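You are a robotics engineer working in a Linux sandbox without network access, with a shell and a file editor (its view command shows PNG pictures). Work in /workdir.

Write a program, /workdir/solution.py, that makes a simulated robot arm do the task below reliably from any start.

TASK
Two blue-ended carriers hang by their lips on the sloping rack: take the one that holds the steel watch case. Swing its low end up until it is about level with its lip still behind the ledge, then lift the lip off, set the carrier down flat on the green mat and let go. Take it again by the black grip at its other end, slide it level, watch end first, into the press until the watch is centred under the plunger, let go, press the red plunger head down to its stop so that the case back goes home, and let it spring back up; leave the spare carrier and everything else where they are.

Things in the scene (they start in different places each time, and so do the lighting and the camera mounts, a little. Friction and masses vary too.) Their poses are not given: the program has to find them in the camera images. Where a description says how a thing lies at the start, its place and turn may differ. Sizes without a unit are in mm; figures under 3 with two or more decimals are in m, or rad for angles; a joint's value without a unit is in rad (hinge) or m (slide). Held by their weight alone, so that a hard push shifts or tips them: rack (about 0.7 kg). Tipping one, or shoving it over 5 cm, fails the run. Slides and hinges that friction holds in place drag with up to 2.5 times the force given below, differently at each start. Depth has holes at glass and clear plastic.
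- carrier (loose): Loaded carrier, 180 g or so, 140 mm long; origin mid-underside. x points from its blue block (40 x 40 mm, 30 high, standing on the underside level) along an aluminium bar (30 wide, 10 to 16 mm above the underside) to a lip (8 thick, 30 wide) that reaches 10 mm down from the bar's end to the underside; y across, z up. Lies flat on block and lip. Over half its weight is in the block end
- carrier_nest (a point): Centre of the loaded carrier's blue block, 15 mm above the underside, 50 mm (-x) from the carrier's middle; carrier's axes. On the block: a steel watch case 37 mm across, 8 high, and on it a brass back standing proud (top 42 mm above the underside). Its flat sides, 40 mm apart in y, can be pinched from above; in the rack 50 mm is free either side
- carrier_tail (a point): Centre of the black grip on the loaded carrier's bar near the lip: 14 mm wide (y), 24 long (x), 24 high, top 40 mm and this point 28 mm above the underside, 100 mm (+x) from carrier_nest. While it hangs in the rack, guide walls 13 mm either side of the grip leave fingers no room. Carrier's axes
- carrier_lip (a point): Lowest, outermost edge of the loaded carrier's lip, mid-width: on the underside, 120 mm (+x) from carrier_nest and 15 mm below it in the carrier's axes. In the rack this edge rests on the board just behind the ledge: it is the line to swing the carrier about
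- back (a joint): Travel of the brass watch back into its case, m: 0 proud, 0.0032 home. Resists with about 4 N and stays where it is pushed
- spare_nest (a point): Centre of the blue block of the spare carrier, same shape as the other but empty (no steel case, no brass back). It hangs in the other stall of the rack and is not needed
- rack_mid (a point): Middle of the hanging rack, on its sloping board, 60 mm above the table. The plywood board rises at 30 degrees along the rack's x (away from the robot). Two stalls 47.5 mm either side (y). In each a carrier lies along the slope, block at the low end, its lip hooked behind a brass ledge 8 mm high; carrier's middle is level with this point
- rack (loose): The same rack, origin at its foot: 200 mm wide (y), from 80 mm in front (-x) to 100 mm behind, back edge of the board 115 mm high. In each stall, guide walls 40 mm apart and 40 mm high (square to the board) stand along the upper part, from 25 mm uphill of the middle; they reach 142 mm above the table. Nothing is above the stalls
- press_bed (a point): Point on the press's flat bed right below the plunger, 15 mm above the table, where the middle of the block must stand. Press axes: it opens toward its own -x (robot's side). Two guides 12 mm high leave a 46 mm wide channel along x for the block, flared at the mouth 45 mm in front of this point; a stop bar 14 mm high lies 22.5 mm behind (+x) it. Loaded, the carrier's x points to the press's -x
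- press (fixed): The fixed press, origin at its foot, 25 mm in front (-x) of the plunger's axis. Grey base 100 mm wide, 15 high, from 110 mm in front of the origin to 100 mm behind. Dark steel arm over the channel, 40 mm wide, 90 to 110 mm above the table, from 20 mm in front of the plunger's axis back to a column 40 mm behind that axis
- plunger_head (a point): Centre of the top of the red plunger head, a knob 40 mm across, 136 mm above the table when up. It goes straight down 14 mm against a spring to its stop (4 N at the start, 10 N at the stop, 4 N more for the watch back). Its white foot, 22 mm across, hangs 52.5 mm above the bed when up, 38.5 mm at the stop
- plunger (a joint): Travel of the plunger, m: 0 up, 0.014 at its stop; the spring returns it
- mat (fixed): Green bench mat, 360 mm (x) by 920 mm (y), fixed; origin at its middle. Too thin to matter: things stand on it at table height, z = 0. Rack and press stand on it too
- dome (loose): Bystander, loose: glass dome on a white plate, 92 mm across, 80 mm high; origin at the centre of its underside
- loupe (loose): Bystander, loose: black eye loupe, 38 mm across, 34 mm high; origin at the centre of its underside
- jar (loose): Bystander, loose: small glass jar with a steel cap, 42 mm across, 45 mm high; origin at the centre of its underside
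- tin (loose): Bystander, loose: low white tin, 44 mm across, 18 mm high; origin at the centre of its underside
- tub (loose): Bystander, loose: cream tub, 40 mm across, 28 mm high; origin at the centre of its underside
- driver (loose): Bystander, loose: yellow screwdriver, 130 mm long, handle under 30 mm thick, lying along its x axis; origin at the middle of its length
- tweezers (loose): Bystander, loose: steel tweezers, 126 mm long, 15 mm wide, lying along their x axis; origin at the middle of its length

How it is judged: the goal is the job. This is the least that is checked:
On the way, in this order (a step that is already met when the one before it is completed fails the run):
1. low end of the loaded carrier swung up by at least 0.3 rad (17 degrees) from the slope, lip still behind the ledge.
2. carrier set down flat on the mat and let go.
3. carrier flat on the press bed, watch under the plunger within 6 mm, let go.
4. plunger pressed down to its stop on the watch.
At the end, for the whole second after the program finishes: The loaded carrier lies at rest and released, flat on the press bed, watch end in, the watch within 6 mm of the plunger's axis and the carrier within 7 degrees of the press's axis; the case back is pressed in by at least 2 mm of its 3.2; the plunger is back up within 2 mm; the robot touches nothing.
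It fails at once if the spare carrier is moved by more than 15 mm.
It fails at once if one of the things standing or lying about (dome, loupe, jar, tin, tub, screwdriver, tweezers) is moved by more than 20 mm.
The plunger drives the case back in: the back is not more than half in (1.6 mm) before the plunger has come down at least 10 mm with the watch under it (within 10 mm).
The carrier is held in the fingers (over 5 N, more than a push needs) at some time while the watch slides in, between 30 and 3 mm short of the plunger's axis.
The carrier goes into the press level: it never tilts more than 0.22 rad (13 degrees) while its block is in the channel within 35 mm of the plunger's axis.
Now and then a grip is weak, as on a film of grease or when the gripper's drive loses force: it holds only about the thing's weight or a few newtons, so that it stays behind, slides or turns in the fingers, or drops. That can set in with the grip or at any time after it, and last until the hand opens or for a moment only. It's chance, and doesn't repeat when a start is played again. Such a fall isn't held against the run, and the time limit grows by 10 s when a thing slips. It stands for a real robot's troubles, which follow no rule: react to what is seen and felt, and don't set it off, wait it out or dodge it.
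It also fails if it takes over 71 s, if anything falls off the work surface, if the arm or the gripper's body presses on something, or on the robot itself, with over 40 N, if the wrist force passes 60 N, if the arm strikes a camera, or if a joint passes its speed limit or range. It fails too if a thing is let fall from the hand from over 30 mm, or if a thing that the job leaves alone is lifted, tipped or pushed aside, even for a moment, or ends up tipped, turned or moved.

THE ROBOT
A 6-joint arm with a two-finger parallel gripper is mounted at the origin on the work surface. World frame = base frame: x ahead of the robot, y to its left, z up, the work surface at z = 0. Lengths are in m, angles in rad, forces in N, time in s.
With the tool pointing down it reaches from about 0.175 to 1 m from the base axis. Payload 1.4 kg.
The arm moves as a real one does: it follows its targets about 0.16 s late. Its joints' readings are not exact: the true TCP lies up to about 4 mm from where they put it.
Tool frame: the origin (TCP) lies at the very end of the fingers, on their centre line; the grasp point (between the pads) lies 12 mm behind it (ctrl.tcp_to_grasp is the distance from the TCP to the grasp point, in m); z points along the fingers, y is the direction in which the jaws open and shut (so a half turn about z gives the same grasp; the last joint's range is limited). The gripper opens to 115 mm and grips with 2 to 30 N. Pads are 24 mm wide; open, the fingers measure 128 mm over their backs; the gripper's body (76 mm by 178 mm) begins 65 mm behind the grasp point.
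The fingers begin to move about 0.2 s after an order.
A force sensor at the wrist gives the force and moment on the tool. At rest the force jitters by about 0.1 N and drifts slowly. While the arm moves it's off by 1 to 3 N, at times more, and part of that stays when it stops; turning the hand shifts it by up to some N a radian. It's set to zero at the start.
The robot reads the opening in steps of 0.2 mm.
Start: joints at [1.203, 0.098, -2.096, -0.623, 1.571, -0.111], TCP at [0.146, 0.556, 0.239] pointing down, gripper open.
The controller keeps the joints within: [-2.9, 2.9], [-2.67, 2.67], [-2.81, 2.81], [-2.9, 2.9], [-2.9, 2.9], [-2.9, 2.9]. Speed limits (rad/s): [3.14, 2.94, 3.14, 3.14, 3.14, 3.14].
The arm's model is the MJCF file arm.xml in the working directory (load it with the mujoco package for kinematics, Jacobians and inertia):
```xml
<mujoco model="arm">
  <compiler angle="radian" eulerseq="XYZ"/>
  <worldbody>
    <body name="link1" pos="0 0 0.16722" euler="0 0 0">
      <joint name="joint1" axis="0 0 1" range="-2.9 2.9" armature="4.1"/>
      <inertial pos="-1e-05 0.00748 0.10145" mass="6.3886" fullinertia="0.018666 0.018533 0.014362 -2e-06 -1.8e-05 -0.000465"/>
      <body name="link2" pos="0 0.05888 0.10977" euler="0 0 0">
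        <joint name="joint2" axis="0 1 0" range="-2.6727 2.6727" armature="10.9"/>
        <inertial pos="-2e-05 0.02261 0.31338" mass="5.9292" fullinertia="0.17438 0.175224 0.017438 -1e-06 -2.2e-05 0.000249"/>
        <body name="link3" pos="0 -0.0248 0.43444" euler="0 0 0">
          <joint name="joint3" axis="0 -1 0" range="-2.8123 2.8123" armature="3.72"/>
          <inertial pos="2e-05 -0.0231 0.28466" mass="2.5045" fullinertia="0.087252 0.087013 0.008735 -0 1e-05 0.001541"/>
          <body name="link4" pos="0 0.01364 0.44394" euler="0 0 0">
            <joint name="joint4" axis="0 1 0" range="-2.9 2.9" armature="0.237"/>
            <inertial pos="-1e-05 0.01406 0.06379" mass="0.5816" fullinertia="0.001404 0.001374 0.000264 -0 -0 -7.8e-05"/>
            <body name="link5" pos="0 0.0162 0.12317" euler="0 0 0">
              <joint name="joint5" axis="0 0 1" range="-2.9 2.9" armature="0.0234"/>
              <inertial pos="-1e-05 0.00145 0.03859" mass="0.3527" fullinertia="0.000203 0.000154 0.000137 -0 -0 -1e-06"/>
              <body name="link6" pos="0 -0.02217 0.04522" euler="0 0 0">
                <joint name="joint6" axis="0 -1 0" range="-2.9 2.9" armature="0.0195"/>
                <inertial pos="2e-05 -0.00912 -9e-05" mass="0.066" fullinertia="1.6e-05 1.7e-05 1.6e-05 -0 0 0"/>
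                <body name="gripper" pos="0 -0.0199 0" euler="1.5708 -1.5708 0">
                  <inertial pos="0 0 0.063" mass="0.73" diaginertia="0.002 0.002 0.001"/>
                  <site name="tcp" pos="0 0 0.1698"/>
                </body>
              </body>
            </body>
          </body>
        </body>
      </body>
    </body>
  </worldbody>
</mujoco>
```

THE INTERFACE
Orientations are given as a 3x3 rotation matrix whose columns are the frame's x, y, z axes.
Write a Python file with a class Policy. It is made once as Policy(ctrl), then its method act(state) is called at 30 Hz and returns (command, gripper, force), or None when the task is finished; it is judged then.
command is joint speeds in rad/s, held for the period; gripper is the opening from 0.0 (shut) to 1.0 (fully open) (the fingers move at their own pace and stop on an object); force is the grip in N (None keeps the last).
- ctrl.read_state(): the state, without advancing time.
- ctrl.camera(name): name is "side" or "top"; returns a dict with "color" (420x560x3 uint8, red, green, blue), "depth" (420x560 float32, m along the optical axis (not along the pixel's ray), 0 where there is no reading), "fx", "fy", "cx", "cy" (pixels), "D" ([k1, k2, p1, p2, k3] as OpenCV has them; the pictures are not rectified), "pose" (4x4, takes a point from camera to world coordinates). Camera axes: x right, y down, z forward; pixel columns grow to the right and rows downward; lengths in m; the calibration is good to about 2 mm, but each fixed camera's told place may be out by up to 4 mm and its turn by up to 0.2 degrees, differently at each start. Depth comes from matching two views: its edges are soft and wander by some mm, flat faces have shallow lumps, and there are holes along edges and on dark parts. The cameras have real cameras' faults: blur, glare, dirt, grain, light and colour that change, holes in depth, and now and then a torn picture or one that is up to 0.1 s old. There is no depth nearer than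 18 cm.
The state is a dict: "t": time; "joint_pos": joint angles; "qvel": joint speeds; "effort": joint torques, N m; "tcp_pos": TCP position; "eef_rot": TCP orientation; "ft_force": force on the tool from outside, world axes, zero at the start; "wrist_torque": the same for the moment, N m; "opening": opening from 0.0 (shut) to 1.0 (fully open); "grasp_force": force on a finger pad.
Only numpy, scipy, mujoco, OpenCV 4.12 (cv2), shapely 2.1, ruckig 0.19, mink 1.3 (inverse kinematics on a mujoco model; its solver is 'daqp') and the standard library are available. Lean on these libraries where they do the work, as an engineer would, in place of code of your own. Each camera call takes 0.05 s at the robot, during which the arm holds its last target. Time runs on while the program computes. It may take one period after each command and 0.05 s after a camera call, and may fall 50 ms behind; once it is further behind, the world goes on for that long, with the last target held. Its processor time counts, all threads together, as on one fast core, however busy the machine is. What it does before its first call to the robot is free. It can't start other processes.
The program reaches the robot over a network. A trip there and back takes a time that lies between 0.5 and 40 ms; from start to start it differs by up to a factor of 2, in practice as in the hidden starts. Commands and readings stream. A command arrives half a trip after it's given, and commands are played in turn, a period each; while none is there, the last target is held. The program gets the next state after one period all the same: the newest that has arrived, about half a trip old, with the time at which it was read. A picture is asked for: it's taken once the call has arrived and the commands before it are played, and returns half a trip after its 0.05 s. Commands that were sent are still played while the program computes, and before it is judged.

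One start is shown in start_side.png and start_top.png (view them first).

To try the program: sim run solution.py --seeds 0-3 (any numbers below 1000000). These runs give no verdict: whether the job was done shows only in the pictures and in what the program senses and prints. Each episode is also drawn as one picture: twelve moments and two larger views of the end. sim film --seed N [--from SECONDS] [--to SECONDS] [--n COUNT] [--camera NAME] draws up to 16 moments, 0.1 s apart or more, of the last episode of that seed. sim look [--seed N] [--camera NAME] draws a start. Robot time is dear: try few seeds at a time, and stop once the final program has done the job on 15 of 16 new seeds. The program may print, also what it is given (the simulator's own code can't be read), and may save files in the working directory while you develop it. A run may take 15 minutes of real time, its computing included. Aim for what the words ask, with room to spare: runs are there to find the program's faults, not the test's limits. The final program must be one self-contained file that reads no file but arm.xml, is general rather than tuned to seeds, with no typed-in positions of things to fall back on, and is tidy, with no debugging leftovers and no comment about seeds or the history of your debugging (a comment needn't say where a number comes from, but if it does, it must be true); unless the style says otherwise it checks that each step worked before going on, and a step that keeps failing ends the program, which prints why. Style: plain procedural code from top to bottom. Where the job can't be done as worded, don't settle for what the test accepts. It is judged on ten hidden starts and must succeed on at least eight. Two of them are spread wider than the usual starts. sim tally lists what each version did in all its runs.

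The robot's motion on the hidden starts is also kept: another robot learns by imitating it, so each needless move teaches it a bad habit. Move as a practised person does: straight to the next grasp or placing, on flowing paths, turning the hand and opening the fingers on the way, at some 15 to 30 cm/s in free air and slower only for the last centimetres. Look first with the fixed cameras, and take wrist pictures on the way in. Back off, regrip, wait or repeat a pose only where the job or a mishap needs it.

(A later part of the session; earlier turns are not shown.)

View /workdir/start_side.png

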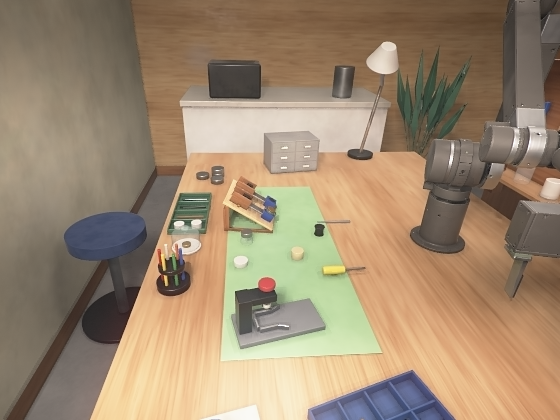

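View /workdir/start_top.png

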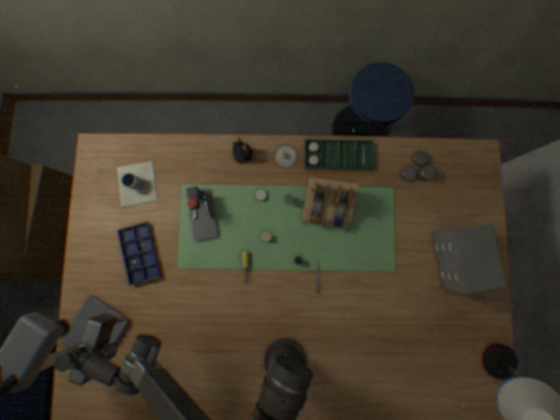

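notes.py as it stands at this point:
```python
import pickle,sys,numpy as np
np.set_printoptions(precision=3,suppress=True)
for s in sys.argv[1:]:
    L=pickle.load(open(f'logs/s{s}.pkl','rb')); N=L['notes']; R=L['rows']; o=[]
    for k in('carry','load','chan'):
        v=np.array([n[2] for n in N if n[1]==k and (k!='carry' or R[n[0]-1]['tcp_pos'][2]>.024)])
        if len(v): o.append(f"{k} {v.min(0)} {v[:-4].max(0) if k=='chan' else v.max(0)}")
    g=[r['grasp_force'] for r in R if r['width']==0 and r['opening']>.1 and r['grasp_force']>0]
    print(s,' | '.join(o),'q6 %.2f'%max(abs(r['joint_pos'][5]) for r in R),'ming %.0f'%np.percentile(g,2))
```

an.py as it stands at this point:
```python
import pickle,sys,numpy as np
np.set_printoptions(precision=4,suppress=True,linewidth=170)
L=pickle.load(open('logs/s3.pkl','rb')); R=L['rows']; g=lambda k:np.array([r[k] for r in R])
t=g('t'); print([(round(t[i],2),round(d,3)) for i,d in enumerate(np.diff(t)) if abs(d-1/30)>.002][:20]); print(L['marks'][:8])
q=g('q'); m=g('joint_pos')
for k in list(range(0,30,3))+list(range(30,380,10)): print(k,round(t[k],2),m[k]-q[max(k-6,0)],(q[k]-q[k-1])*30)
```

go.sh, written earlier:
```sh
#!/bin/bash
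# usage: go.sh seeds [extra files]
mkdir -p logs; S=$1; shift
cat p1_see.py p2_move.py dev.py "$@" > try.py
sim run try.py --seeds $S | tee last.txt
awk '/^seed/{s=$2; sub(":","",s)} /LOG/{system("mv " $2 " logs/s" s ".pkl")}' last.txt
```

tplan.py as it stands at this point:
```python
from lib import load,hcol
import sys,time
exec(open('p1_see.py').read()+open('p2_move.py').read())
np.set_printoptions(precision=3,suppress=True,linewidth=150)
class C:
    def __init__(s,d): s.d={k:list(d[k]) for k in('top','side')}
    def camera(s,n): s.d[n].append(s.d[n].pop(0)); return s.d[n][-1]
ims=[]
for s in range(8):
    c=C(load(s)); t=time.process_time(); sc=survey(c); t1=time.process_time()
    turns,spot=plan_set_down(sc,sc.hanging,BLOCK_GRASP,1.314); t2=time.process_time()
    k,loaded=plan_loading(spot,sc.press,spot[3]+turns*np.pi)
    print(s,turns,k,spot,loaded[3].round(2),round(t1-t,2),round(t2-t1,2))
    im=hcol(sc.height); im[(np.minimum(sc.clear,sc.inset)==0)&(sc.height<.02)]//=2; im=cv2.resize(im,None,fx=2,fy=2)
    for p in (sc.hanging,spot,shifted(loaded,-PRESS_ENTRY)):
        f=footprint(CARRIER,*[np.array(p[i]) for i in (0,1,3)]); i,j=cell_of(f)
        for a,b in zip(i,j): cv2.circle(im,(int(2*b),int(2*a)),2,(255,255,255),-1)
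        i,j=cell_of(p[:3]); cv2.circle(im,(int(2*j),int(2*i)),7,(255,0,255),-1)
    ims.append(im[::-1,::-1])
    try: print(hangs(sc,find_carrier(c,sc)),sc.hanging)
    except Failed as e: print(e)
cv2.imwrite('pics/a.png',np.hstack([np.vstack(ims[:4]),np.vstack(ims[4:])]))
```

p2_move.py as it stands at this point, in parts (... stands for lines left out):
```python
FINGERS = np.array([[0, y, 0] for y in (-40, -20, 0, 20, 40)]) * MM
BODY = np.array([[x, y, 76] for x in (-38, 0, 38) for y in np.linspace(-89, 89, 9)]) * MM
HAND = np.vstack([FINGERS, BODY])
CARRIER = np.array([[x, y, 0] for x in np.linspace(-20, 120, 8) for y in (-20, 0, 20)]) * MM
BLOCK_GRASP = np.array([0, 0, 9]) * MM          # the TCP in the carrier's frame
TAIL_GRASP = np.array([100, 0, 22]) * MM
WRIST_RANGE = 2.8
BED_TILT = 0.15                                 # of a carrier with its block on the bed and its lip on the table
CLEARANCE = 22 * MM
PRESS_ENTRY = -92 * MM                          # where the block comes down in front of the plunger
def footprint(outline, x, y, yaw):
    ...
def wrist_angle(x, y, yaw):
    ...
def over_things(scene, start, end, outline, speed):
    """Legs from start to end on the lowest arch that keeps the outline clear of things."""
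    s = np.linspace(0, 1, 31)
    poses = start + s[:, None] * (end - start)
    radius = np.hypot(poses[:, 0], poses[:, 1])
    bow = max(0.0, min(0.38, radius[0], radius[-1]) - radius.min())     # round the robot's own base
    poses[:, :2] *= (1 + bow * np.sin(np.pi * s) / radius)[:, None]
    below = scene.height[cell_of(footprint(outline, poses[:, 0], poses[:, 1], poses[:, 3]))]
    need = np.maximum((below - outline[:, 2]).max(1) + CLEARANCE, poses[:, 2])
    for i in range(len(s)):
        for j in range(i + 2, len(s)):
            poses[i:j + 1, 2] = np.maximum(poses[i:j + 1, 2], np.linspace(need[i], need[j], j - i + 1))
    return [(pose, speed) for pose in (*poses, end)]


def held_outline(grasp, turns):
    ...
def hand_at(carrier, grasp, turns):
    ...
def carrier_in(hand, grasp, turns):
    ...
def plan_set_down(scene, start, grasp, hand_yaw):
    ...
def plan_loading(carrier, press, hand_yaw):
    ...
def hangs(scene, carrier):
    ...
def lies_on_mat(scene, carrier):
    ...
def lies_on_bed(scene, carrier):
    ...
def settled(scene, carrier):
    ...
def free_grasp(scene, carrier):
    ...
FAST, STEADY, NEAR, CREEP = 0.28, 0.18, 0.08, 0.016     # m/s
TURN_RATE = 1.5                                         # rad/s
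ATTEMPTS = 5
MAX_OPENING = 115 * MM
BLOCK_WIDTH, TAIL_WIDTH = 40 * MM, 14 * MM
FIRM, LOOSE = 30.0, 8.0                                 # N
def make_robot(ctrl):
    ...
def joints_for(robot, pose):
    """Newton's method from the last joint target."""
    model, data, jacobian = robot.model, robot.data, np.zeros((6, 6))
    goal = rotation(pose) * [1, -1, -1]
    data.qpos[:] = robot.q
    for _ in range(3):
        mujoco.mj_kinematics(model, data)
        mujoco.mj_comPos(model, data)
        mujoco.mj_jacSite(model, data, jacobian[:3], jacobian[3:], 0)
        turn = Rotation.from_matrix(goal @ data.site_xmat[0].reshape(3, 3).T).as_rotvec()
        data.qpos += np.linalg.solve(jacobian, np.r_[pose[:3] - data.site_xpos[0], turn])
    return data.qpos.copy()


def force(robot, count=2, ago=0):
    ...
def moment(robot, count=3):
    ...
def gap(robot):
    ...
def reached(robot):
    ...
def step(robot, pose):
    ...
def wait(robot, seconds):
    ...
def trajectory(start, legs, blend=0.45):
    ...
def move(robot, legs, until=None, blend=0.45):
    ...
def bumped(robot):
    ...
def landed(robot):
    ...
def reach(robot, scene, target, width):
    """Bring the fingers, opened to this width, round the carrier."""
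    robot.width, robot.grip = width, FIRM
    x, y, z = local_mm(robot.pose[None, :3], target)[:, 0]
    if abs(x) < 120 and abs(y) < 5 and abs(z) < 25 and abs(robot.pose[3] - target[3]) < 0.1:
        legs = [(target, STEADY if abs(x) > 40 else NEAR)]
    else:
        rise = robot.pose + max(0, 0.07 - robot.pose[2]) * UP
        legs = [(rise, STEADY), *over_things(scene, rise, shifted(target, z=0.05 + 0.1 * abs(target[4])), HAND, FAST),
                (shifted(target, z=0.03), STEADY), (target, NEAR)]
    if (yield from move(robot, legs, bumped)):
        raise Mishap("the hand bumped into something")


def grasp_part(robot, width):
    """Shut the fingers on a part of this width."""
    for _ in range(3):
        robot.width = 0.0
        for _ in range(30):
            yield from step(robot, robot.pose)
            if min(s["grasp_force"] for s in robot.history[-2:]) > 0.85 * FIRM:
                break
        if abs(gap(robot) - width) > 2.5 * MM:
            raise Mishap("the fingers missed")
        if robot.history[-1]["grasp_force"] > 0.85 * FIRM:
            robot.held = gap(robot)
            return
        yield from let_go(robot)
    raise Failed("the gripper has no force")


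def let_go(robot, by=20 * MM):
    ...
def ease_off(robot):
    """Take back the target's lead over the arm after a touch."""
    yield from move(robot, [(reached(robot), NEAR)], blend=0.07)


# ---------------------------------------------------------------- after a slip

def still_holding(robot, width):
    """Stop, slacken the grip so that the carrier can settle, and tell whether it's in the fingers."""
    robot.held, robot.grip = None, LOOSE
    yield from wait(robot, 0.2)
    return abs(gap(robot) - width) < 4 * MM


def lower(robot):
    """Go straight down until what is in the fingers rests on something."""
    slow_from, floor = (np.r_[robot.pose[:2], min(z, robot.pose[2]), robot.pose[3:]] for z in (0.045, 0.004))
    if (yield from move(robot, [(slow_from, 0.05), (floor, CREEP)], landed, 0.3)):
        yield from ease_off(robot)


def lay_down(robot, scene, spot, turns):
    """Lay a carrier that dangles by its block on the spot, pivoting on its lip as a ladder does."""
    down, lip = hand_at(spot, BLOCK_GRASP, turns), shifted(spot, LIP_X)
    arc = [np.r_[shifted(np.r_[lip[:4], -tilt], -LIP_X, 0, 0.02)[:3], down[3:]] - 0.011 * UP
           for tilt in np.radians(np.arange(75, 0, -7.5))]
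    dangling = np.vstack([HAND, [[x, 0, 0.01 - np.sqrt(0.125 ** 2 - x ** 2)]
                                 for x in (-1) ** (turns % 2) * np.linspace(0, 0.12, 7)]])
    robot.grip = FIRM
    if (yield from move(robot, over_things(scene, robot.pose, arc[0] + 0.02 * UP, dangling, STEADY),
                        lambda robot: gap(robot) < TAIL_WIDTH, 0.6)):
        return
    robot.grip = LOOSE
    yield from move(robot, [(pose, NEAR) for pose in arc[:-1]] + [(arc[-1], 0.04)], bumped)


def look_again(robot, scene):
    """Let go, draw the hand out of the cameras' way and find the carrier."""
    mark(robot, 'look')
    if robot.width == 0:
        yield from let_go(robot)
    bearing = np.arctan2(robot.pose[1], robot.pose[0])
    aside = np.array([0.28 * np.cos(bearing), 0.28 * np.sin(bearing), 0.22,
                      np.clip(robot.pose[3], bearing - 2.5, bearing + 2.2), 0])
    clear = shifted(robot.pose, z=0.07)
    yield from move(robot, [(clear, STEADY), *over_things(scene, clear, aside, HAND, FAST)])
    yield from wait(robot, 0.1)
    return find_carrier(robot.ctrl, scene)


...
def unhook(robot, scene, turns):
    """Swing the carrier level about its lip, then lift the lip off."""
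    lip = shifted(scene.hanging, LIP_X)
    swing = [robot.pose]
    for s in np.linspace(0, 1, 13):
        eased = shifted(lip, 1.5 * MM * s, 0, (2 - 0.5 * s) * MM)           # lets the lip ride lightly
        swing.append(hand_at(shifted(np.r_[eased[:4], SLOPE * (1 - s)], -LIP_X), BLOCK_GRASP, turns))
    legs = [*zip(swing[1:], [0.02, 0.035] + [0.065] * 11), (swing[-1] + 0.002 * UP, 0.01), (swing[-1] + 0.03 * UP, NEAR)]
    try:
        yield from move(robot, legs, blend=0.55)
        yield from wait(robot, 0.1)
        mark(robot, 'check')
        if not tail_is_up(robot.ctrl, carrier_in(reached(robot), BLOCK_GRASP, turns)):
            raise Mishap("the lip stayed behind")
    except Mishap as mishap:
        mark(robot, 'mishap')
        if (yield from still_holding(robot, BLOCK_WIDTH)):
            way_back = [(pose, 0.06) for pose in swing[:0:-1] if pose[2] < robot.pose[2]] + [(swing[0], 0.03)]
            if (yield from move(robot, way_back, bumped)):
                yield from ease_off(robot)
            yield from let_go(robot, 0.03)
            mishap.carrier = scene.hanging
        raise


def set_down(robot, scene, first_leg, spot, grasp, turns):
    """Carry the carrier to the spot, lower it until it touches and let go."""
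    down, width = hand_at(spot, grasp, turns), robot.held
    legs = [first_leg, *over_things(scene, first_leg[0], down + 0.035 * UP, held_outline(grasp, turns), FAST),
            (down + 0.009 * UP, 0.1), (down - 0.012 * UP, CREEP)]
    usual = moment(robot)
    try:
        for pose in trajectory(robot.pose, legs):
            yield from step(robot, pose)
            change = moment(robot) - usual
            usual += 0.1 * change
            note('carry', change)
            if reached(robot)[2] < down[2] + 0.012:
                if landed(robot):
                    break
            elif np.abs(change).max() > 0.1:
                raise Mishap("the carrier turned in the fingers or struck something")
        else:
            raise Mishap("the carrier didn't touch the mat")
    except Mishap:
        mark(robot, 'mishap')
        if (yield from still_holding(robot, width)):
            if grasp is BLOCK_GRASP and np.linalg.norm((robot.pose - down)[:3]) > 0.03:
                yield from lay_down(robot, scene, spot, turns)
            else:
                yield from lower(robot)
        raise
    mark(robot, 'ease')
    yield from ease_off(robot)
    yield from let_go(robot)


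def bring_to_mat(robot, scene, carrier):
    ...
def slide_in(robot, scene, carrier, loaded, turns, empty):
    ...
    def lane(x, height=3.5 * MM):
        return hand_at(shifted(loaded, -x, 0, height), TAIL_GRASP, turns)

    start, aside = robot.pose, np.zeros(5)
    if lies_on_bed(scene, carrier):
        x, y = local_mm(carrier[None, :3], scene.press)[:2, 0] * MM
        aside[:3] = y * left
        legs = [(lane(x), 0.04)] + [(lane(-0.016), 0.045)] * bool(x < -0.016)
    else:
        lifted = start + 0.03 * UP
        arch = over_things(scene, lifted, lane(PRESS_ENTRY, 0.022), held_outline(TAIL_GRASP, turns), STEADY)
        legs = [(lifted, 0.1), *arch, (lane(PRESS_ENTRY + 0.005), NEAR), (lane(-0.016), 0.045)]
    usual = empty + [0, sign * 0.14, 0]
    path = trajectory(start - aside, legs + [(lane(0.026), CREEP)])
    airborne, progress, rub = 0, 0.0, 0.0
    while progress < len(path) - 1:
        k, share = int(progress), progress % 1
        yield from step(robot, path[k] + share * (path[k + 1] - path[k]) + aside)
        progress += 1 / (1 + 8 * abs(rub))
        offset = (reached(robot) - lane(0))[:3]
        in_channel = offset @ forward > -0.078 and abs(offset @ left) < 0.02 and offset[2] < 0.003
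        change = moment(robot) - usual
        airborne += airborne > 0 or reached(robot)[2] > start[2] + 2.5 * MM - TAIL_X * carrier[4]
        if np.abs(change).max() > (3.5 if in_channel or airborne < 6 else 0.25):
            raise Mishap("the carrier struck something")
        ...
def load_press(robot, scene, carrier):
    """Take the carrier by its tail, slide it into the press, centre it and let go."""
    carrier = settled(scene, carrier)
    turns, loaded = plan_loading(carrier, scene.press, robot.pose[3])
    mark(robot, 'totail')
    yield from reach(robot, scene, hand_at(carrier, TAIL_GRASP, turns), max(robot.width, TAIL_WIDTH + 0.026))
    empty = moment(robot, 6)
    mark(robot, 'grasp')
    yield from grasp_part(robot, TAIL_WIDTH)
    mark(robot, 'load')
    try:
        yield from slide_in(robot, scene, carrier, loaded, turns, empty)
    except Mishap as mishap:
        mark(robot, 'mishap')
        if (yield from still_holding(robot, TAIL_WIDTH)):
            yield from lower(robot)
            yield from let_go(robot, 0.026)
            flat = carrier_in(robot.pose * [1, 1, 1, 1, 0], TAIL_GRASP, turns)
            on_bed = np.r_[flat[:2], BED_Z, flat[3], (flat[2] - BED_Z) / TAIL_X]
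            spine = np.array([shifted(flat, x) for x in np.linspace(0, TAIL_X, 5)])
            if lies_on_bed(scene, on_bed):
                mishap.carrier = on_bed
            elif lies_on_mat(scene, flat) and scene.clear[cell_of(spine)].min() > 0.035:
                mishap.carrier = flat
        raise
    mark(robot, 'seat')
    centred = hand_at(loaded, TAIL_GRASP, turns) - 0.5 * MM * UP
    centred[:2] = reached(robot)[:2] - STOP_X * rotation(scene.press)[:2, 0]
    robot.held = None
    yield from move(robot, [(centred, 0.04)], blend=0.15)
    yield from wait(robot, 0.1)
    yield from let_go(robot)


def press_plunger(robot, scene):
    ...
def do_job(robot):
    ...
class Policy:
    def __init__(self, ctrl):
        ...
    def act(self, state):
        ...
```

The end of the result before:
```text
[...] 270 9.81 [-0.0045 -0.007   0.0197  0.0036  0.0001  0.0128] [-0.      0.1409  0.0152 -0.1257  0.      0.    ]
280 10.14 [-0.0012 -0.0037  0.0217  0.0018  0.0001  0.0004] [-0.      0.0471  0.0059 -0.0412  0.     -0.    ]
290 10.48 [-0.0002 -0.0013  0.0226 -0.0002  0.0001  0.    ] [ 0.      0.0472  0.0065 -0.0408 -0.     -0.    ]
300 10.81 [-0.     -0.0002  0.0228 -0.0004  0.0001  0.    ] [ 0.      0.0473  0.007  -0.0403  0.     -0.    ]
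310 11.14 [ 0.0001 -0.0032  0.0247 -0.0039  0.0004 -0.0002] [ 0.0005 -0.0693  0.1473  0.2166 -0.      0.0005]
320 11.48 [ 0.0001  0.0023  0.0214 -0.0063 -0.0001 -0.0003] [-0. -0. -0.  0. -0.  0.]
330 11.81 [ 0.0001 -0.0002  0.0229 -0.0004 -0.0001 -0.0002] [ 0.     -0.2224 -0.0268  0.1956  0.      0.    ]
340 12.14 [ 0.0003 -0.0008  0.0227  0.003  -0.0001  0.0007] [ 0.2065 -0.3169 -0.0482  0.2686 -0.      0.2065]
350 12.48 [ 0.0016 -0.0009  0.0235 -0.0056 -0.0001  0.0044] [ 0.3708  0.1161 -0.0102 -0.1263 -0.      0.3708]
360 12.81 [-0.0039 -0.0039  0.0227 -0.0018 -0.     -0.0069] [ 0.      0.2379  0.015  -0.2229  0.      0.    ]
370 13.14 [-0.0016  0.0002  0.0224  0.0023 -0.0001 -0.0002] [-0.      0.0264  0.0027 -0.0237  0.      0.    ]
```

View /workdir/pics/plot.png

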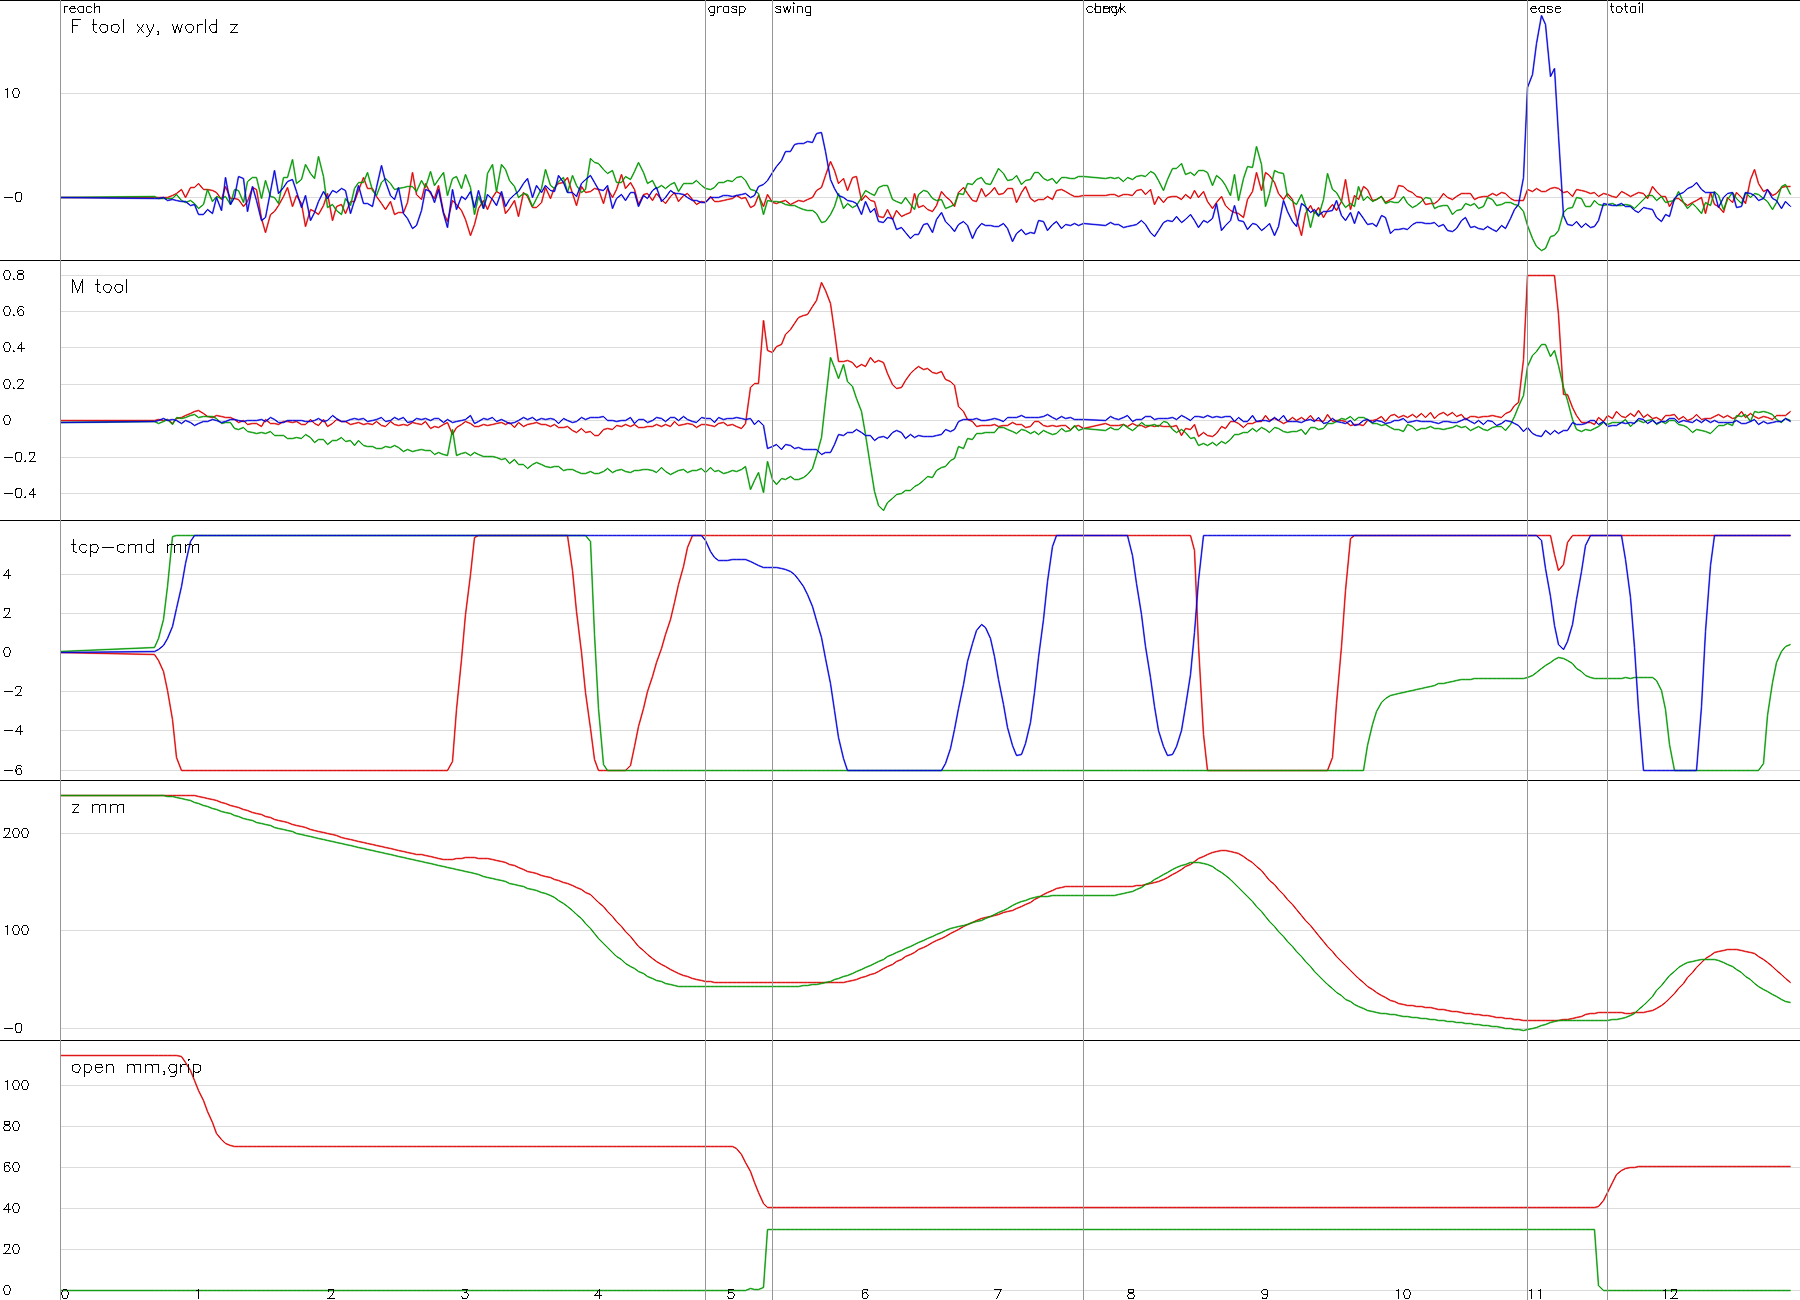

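```bash
cd /workdir; python - <<'E'
s=open('p2_move.py').read()
def sub(a,b,n=1):
    global s
    assert s.count(a)==n,(a,s.count(a)); s=s.replace(a,b)
def between(a,b,new):
    global s
    i=s.index(a); j=s.index(b,i); s=s[:i]+new+s[j:]
sub("min(0.38, radius[0], radius[-1]) - radius.min())     # round the robot's own base","min(0.43, radius[0], radius[-1]) - radius.min())     # the elbow can't fold much closer")
sub("    return data.qpos.copy()","    return np.clip(data.qpos, model.jnt_range[:, 0] + 0.025, model.jnt_range[:, 1] - 0.025)")
between("    if abs(x) < 120 and abs(y) < 5","def grasp_part",'''    if abs(x) < 120 and abs(y) < 5 and abs(z) < 25 and abs(robot.pose[3] - target[3]) < 0.1:
        yield from move(robot, [(target, STEADY if abs(x) > 40 else NEAR)])
        return
    rise = robot.pose + max(0, 0.07 - robot.pose[2]) * UP
    above = target * [1, 1, 1, 1, 0.6] + (0.05 + 0.1 * abs(target[4])) * UP
    legs = [(rise, STEADY), *over_things(scene, rise, above, HAND, FAST), (shifted(target, z=0.025), STEADY),
            (target, NEAR)]
    if (yield from move(robot, legs, bumped)):
        yield from ease_off(robot)
        raise Mishap("the hand bumped into something")


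''')
between("def still_holding","def lay_down",'''def still_holding(robot):
    """Stop, and tell whether the carrier is still in the fingers."""
    robot.held = None
    yield from wait(robot, 0.2)
    return gap(robot) > TAIL_WIDTH - 3 * MM


def lower(robot):
    """Go straight down with a slack grip, so that the carrier can turn, until both its ends rest."""
    slow_from, floor = (np.r_[robot.pose[:2], min(z, robot.pose[2]), robot.pose[3:]] for z in (0.045, 0.004))
    for pose in trajectory(robot.pose, [(slow_from, 0.05), (floor, CREEP)], 0.3):
        robot.grip = LOOSE if pose[2] < 0.055 else FIRM
        yield from step(robot, pose)
        if landed(robot):
            break
    yield from ease_off(robot)


''')
sub("    robot.grip = FIRM\n    if (yield from move(robot, over_things","    if (yield from move(robot, over_things")
sub("still_holding(robot, BLOCK_WIDTH)","still_holding(robot)"); sub("still_holding(robot, TAIL_WIDTH)","still_holding(robot)"); sub("still_holding(robot, width)","still_holding(robot)")
sub("    down, width = hand_at(spot, grasp, turns), robot.held","    down = hand_at(spot, grasp, turns)")
sub("move(robot, way_back, bumped)","move(robot, way_back, lambda robot: robot.pose[2] < swing[0][2] + 0.015 and bumped(robot))")
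sub("0.28 * np.sin(bearing), 0.22,","0.28 * np.sin(bearing), 0.27,")
sub("legs = [(lane(x), 0.04)] +","legs = [(lane(min(x, -0.006)), 0.03)] +")
sub("        airborne += airborne > 0 or reached(robot)[2] > start[2] + 2.5 * MM - TAIL_X * carrier[4]\n",
"        heel = shifted(carrier_in(path[k], TAIL_GRASP, turns), 0.02)\n        airborne += airborne > 0 or heel[2] > shifted(carrier, 0.02)[2] + 2.5 * MM\n")
sub("airborne < 6","airborne < 12",2)
sub("""        if np.abs(change).max() > (3.5""","""        if np.abs(change).max() > (3.5""")
open('p2_move.py','w').write(s)
E
cat > f1.py <<'E'
FAULTS={-.222:dict(at='load',after=1.3,dur=.1), .304:dict(at='load',after=3.0),-.373:dict(at='load',after=1.2,drop=1,dur=.4),.214:dict(at='load',after=1.1),-.342:dict(at='swing',after=1.3,drop=1,dur=.4),-.3586:dict(at='carry',after=1.5,drive=1)}
E
./go.sh 0,3-7 f1.py inj.py | grep -v "press \[\|LOG\|printed\|drawn"; python notes.py 0 3 4 5 6 7; ls -t pics | head -6
```

```text
seed 0: ran (36.64 s, 0.31 s of it while the program computed)
  peaks (forces smoothed over 0.04 s; joint_speed as a share of its limit): {'wrist_N': 31.57, 'joint_speed': 0.43}
    FAULT {'at': 'load', 'after': 1.2, 'drop': 1, 'dur': 0.4}
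    TOPS [np.float64(37.28857881169778), np.float64(35.006979665091045)]
    Mishap: the block sank
    FOUND [ 0.4983 -0.3702  0.0158 -2.8388 -0.1855] [6198, 6178, 7699, 7646] 3.616014589593978
    STOP 0.003419502351632417 -6.823510183159961e-06
    PRESS 0.13823575357367424 0.014068212856721538 7.004119014434341 15.918581256073377 21.321067275046865
    FOLLOWED -0.0004784598947889518
    Done: the case back is home.
seed 3: ran (33.03 s, 0.24 s of it while the program computed)
  peaks (forces smoothed over 0.04 s; joint_speed as a share of its limit): {'wrist_N': 32.13, 'joint_speed': 0.47}
    FAULT {'at': 'load', 'after': 1.1}
    TOPS [np.float64(31.87812583247418), np.float64(23.466990775904705)]
    Mishap: the block sank
    FOUND [0.5711 0.1544 0.001  2.3985 0.0101] [8068, 8071, 10283, 10282] 4.425787530962315
    STOP 0.0005038026149810704 0.0
    PRESS 0.13779388260944492 0.013629368582226034 7.788115495552049 16.827026823693473 22.012588419016133
    FOLLOWED 5.819698477677049e-05
    Done: the case back is home.
seed 4: ran (36.86 s, 0.36 s of it while the program computed)
  peaks (forces smoothed over 0.04 s; joint_speed as a share of its limit): {'wrist_N': 29.74, 'joint_speed': 0.5}
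    FAULT {'at': 'load', 'after': 1.3, 'dur': 0.1}
    TOPS [np.float64(31.57437173786663), np.float64(27.752412069089132)]
    Mishap: the block sank
    FOUND [ 0.5176 -0.1906  0.0127  3.0952 -0.1257] [7252, 7260, 8670, 8641] 2.9645589372907515
    STOP 6.49104188567644e-05 -1.817554167887484e-05
    PRESS 0.13836730701982455 0.0142831267009087 7.030367539475835 13.73500077212543 20.007614378427018
    FOLLOWED -7.871116756708041e-06
    Done: the case back is home.
seed 5: stopped at 7.18 s: the force at the wrist passed 60 N (7.18 s, 0.16 s of it while the program computed)
  peaks (forces smoothed over 0.04 s; joint_speed as a share of its limit): {'wrist_N': 61.33, 'joint_speed': 0.36}
    FAULT {'at': 'swing', 'after': 1.3, 'drop': 1, 'dur': 0.4}
seed 6: ran (30.12 s, 0.28 s of it while the program computed)
  peaks (forces smoothed over 0.04 s; joint_speed as a share of its limit): {'wrist_N': 34.44, 'joint_speed': 0.44}
    FAULT {'at': 'carry', 'after': 1.5, 'drive': 1}
    TOPS [np.float64(30.706423465894808), np.float64(29.933081178258103)]
    Mishap: the grip gave way
    FOUND [ 0.5218 -0.2074 -0.0033 -2.854   0.0112] [6351, 6353, 7756, 7742] 3.575704243372167
    STOP -0.00029665992384097514 0.0
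    PRESS 0.13822490264025508 0.01406060593581894 7.19214126084645 18.696057292097382 24.149254863142293
    FOLLOWED 0.0008936559227457341
    Done: the case back is home.
seed 7: ran (28.77 s, 0.17 s of it while the program computed)
  peaks (forces smoothed over 0.04 s; joint_speed as a share of its limit): {'wrist_N': 31.14, 'joint_speed': 0.39}
    FAULT {'at': 'load', 'after': 3.0}
    TOPS [np.float64(36.64979848300916), np.float64(22.83996765991028)]
    Mishap: the block sank
    STOP 0.002553995544774059 7.84160931113215e-05
    PRESS 0.13822765607397208 0.014241612854915875 6.879453635405465 13.68716462173784 19.17078990709466
    FOLLOWED -0.0007763945507716363
    Done: the case back is home.
6 run
0 carry [-0.02  -0.035 -0.024] [0.09  0.067 0.029] | load [-0.013 -0.097 -0.014] [0.043 0.062 0.016] | chan [-0.037 -0.026 -0.01 ] [0.023 0.014 0.012] q6 2.34 ming 30
3 carry [-0.01  -0.018 -0.013] [0.021 0.007 0.014] | load [-0.035 -0.091 -0.019] [0.019 0.051 0.016] | chan [-0.008 -0.01  -0.01 ] [0.017 0.018 0.012] q6 2.72 ming 30
4 carry [-0.032 -0.054 -0.037] [0.035 0.231 0.028] | load [-0.013 -0.131 -0.015] [0.039 0.016 0.029] | chan [-0.011 -0.013 -0.012] [0.033 0.018 0.023] q6 1.96 ming 30
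film_30_7.png
film_30_6.png
film_30_5.png
film_30_4.png
film_30_3.png
film_30_0.png
Traceback (most recent call last):
  File "/workdir/notes.py", line 4, in <module>
    L=pickle.load(open(f'logs/s{s}.pkl','rb')); N=L['notes']; R=L['rows']; o=[]
                                                  ~^^^^^^^^^
KeyError: 'notes'
```

```bash
cd /workdir; python plot.py 5 3 9; cp pics/plot.png pics/plot1.png; python plot.py 4 5 20; python notes.py 6 7; cat > an.py <<'E'
import pickle,sys,numpy as np
np.set_printoptions(precision=3,suppress=True,linewidth=170)
for s in (0,4):
    L=pickle.load(open(f'logs/s{s}.pkl','rb')); R=L['rows']
    for k,n,v in L['notes']:
        if n=='carry' and abs(v).max()>.045: print(s,round(R[k]['t'],2),R[k]['tcp_pos'],R[k]['grasp_force'],v)
E
python an.py
```

View /workdir/pics/plot1.png

```text
6 carry [-0.013 -0.004 -0.029] [0.034 0.044 0.003] | load [-0.012 -0.026 -0.025] [0.031 0.052 0.051] | chan [-0.017 -0.026 -0.047] [0.011 0.014 0.018] q6 2.71 ming 2
7 carry [-0.04  -0.025 -0.012] [0.007 0.025 0.019] | load [-0.02  -0.002 -0.027] [0.032 0.055 0.01 ] | chan [-0.007 -0.095 -0.025] [0.029 0.041 0.014] q6 2.62 ming 30
0 7.74 [0.493 0.246 0.172] 29.97835099697113 [0.013 0.048 0.007]
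0 7.78 [0.493 0.236 0.171] 29.97884452342987 [0.006 0.058 0.004]
0 7.81 [0.494 0.227 0.169] 29.978874921798706 [0.015 0.062 0.012]
0 7.84 [0.494 0.218 0.167] 29.978463649749756 [0.022 0.063 0.016]
0 7.88 [0.495 0.209 0.165] 29.978631734848022 [0.029 0.062 0.02 ]
0 7.91 [0.495 0.2   0.163] 29.97734785079956 [0.029 0.065 0.02 ]
0 7.94 [0.496 0.191 0.161] 29.97880071401596 [0.032 0.066 0.024]
0 7.97 [0.496 0.182 0.158] 29.979363083839417 [0.024 0.064 0.021]
0 8.01 [0.496 0.173 0.156] 29.978281259536743 [0.026 0.067 0.017]
0 8.04 [0.497 0.164 0.154] 29.9770849943161 [0.031 0.065 0.012]
0 8.07 [0.497 0.155 0.151] 29.980151653289795 [0.045 0.064 0.007]
0 8.11 [0.498 0.146 0.149] 29.978386759757996 [0.043 0.063 0.005]
0 8.14 [0.498 0.137 0.146] 29.977968335151672 [0.035 0.061 0.01 ]
0 8.18 [0.499 0.128 0.144] 29.978395700454712 [0.04 0.06 0.02]
0 8.21 [0.499 0.119 0.141] 29.97802197933197 [0.046 0.053 0.029]
0 8.24 [0.5   0.11  0.139] 29.977031350135803 [0.051 0.045 0.023]
0 8.28 [0.5   0.102 0.136] 29.979092180728912 [0.05  0.046 0.026]
0 8.31 [0.501 0.093 0.134] 29.977757334709167 [0.06  0.049 0.019]
0 8.34 [0.501 0.084 0.131] 29.977491796016693 [0.063 0.053 0.024]
0 8.38 [0.502 0.075 0.128] 29.97950792312622 [0.062 0.058 0.011]
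0 8.41 [0.502 0.066 0.126] 29.977743923664093 [0.059 0.056 0.009]
0 8.44 [0.503 0.057 0.123] 29.977409541606903 [0.061 0.055 0.005]
0 8.47 [0.503 0.048 0.121] 29.97924506664276 [0.068 0.043 0.007]
0 8.51 [0.504 0.039 0.118] 29.97893124818802 [0.072 0.041 0.007]
0 8.54 [0.504 0.03  0.115] 29.978061318397522 [0.079 0.038 0.005]
0 8.57 [0.505 0.021 0.113] 29.979945123195648 [0.073 0.039 0.008]
0 8.61 [0.505 0.012 0.11 ] 29.978275895118713 [0.067 0.036 0.004]
0 8.64 [0.506 0.003 0.108] 29.978637099266052 [0.068 0.041 0.002]
0 8.68 [ 0.506 -0.006  0.105] 29.979148507118225 [ 0.079  0.037 -0.005]
0 8.71 [ 0.506 -0.015  0.102] 29.9776491522789 [ 0.087  0.038 -0.   ]
0 8.74 [ 0.506 -0.024  0.1  ] 29.977614283561707 [ 0.09   0.028 -0.   ]
0 8.78 [ 0.507 -0.033  0.097] 29.977618753910065 [0.079 0.026 0.005]
0 8.81 [ 0.507 -0.042  0.094] 29.97924417257309 [0.077 0.025 0.001]
0 8.84 [ 0.508 -0.051  0.092] 29.980013966560364 [ 0.073  0.029 -0.   ]
0 8.88 [ 0.508 -0.059  0.089] 29.978599548339844 [ 0.079  0.032 -0.   ]
0 8.91 [ 0.509 -0.068  0.087] 29.978080093860626 [0.079 0.018 0.001]
0 8.94 [ 0.509 -0.077  0.084] 29.979876279830933 [ 0.084  0.013 -0.003]
0 8.97 [ 0.51  -0.086  0.082] 29.97827857732773 [ 0.081  0.015 -0.005]
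0 9.01 [ 0.51  -0.095  0.079] 29.979407787322998 [ 0.088  0.019 -0.005]
0 9.04 [ 0.511 -0.104  0.076] 29.977086782455444 [ 0.085  0.016 -0.003]
0 9.07 [ 0.511 -0.113  0.074] 29.9789035320282 [ 0.087 -0.004 -0.007]
0 9.11 [ 0.512 -0.122  0.071] 29.979678690433502 [ 0.079 -0.013 -0.012]
0 9.14 [ 0.512 -0.131  0.069] 29.979433715343475 [ 0.084 -0.02  -0.011]
0 9.18 [ 0.513 -0.14   0.066] 29.977581202983856 [ 0.084 -0.011 -0.004]
0 9.21 [ 0.513 -0.149  0.064] 29.97903138399124 [ 0.083 -0.01  -0.002]
0 9.24 [ 0.514 -0.158  0.061] 29.978612065315247 [ 0.074 -0.011 -0.006]
0 9.28 [ 0.514 -0.166  0.058] 29.980852603912354 [ 0.075 -0.023 -0.017]
0 9.31 [ 0.515 -0.174  0.056] 29.98023211956024 [ 0.073 -0.021 -0.021]
0 9.34 [ 0.515 -0.181  0.053] 29.981312155723572 [ 0.079 -0.02  -0.023]
0 9.38 [ 0.516 -0.188  0.05 ] 29.981103837490082 [ 0.071 -0.02  -0.023]
0 9.41 [ 0.516 -0.194  0.048] 29.980213344097137 [ 0.07  -0.023 -0.019]
0 9.44 [ 0.516 -0.199  0.045] 29.98071312904358 [ 0.062 -0.027 -0.015]
0 9.47 [ 0.516 -0.203  0.042] 29.981439113616943 [ 0.064 -0.021 -0.011]
0 9.51 [ 0.517 -0.206  0.039] 29.982203543186188 [ 0.066 -0.032 -0.013]
0 9.54 [ 0.517 -0.208  0.036] 29.982250928878784 [ 0.063 -0.033 -0.01 ]
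0 9.57 [ 0.516 -0.209  0.032] 29.981740415096283 [ 0.06  -0.035 -0.   ]
0 9.61 [ 0.516 -0.21   0.029] 29.98128890991211 [ 0.05  -0.025 -0.002]
0 9.64 [ 0.516 -0.21   0.026] 29.981806576251984 [ 0.051 -0.013  0.002]
0 9.68 [ 0.516 -0.21   0.024] 29.980410933494568 [ 0.048 -0.012 -0.003]
0 9.71 [ 0.515 -0.21   0.021] 29.97955173254013 [ 0.052 -0.014 -0.001]
0 9.74 [ 0.515 -0.21   0.019] 29.981446266174316 [ 0.059 -0.023 -0.008]
0 9.78 [ 0.515 -0.211  0.018] 29.981904923915863 [ 0.05  -0.027 -0.01 ]
0 23.79 [ 0.421 -0.278  0.021] 31.01424489929741 [ 0.028 -0.086 -0.005]
0 23.82 [ 0.421 -0.278  0.021] 30.76708722317102 [ 0.005 -0.185 -0.009]
4 8.47 [0.563 0.099 0.152] 29.955502152442932 [ 0.007 -0.048  0.026]
4 8.51 [0.563 0.095 0.149] 29.955252707004547 [ 0.007 -0.054  0.026]
4 8.54 [0.564 0.092 0.146] 29.955058693885803 [ 0.006 -0.046  0.019]
4 8.74 [0.568 0.069 0.128] 29.953338503837585 [-0.002 -0.048  0.012]
4 8.81 [0.57  0.061 0.121] 29.95584636926651 [-0.009 -0.048  0.007]
4 9.04 [0.574 0.035 0.079] 29.957021176815033 [-0.017 -0.051  0.004]
4 9.07 [0.574 0.032 0.073] 29.956145882606506 [-0.017 -0.049  0.009]
4 9.11 [0.574 0.029 0.066] 29.95780885219574 [-0.027 -0.051  0.004]
4 9.14 [0.574 0.026 0.06 ] 29.95980978012085 [-0.023 -0.049  0.009]
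4 9.18 [0.574 0.024 0.054] 29.959406554698944 [-0.032 -0.052  0.009]
4 9.21 [0.574 0.022 0.048] 29.959144592285156 [-0.029 -0.05   0.007]
4 9.24 [0.575 0.02  0.044] 29.961666762828827 [-0.028 -0.049  0.008]
4 24.07 [ 0.428 -0.326  0.029] 30.00059276819229 [-0.01   0.066 -0.008]
4 24.11 [ 0.428 -0.327  0.029] 30.000741183757782 [ 0.005  0.146 -0.027]
4 24.14 [ 0.429 -0.327  0.029] 30.00083953142166 [ 0.024  0.223 -0.027]
4 24.18 [ 0.429 -0.327  0.028] 30.001032650470734 [ 0.035  0.231 -0.037]
```

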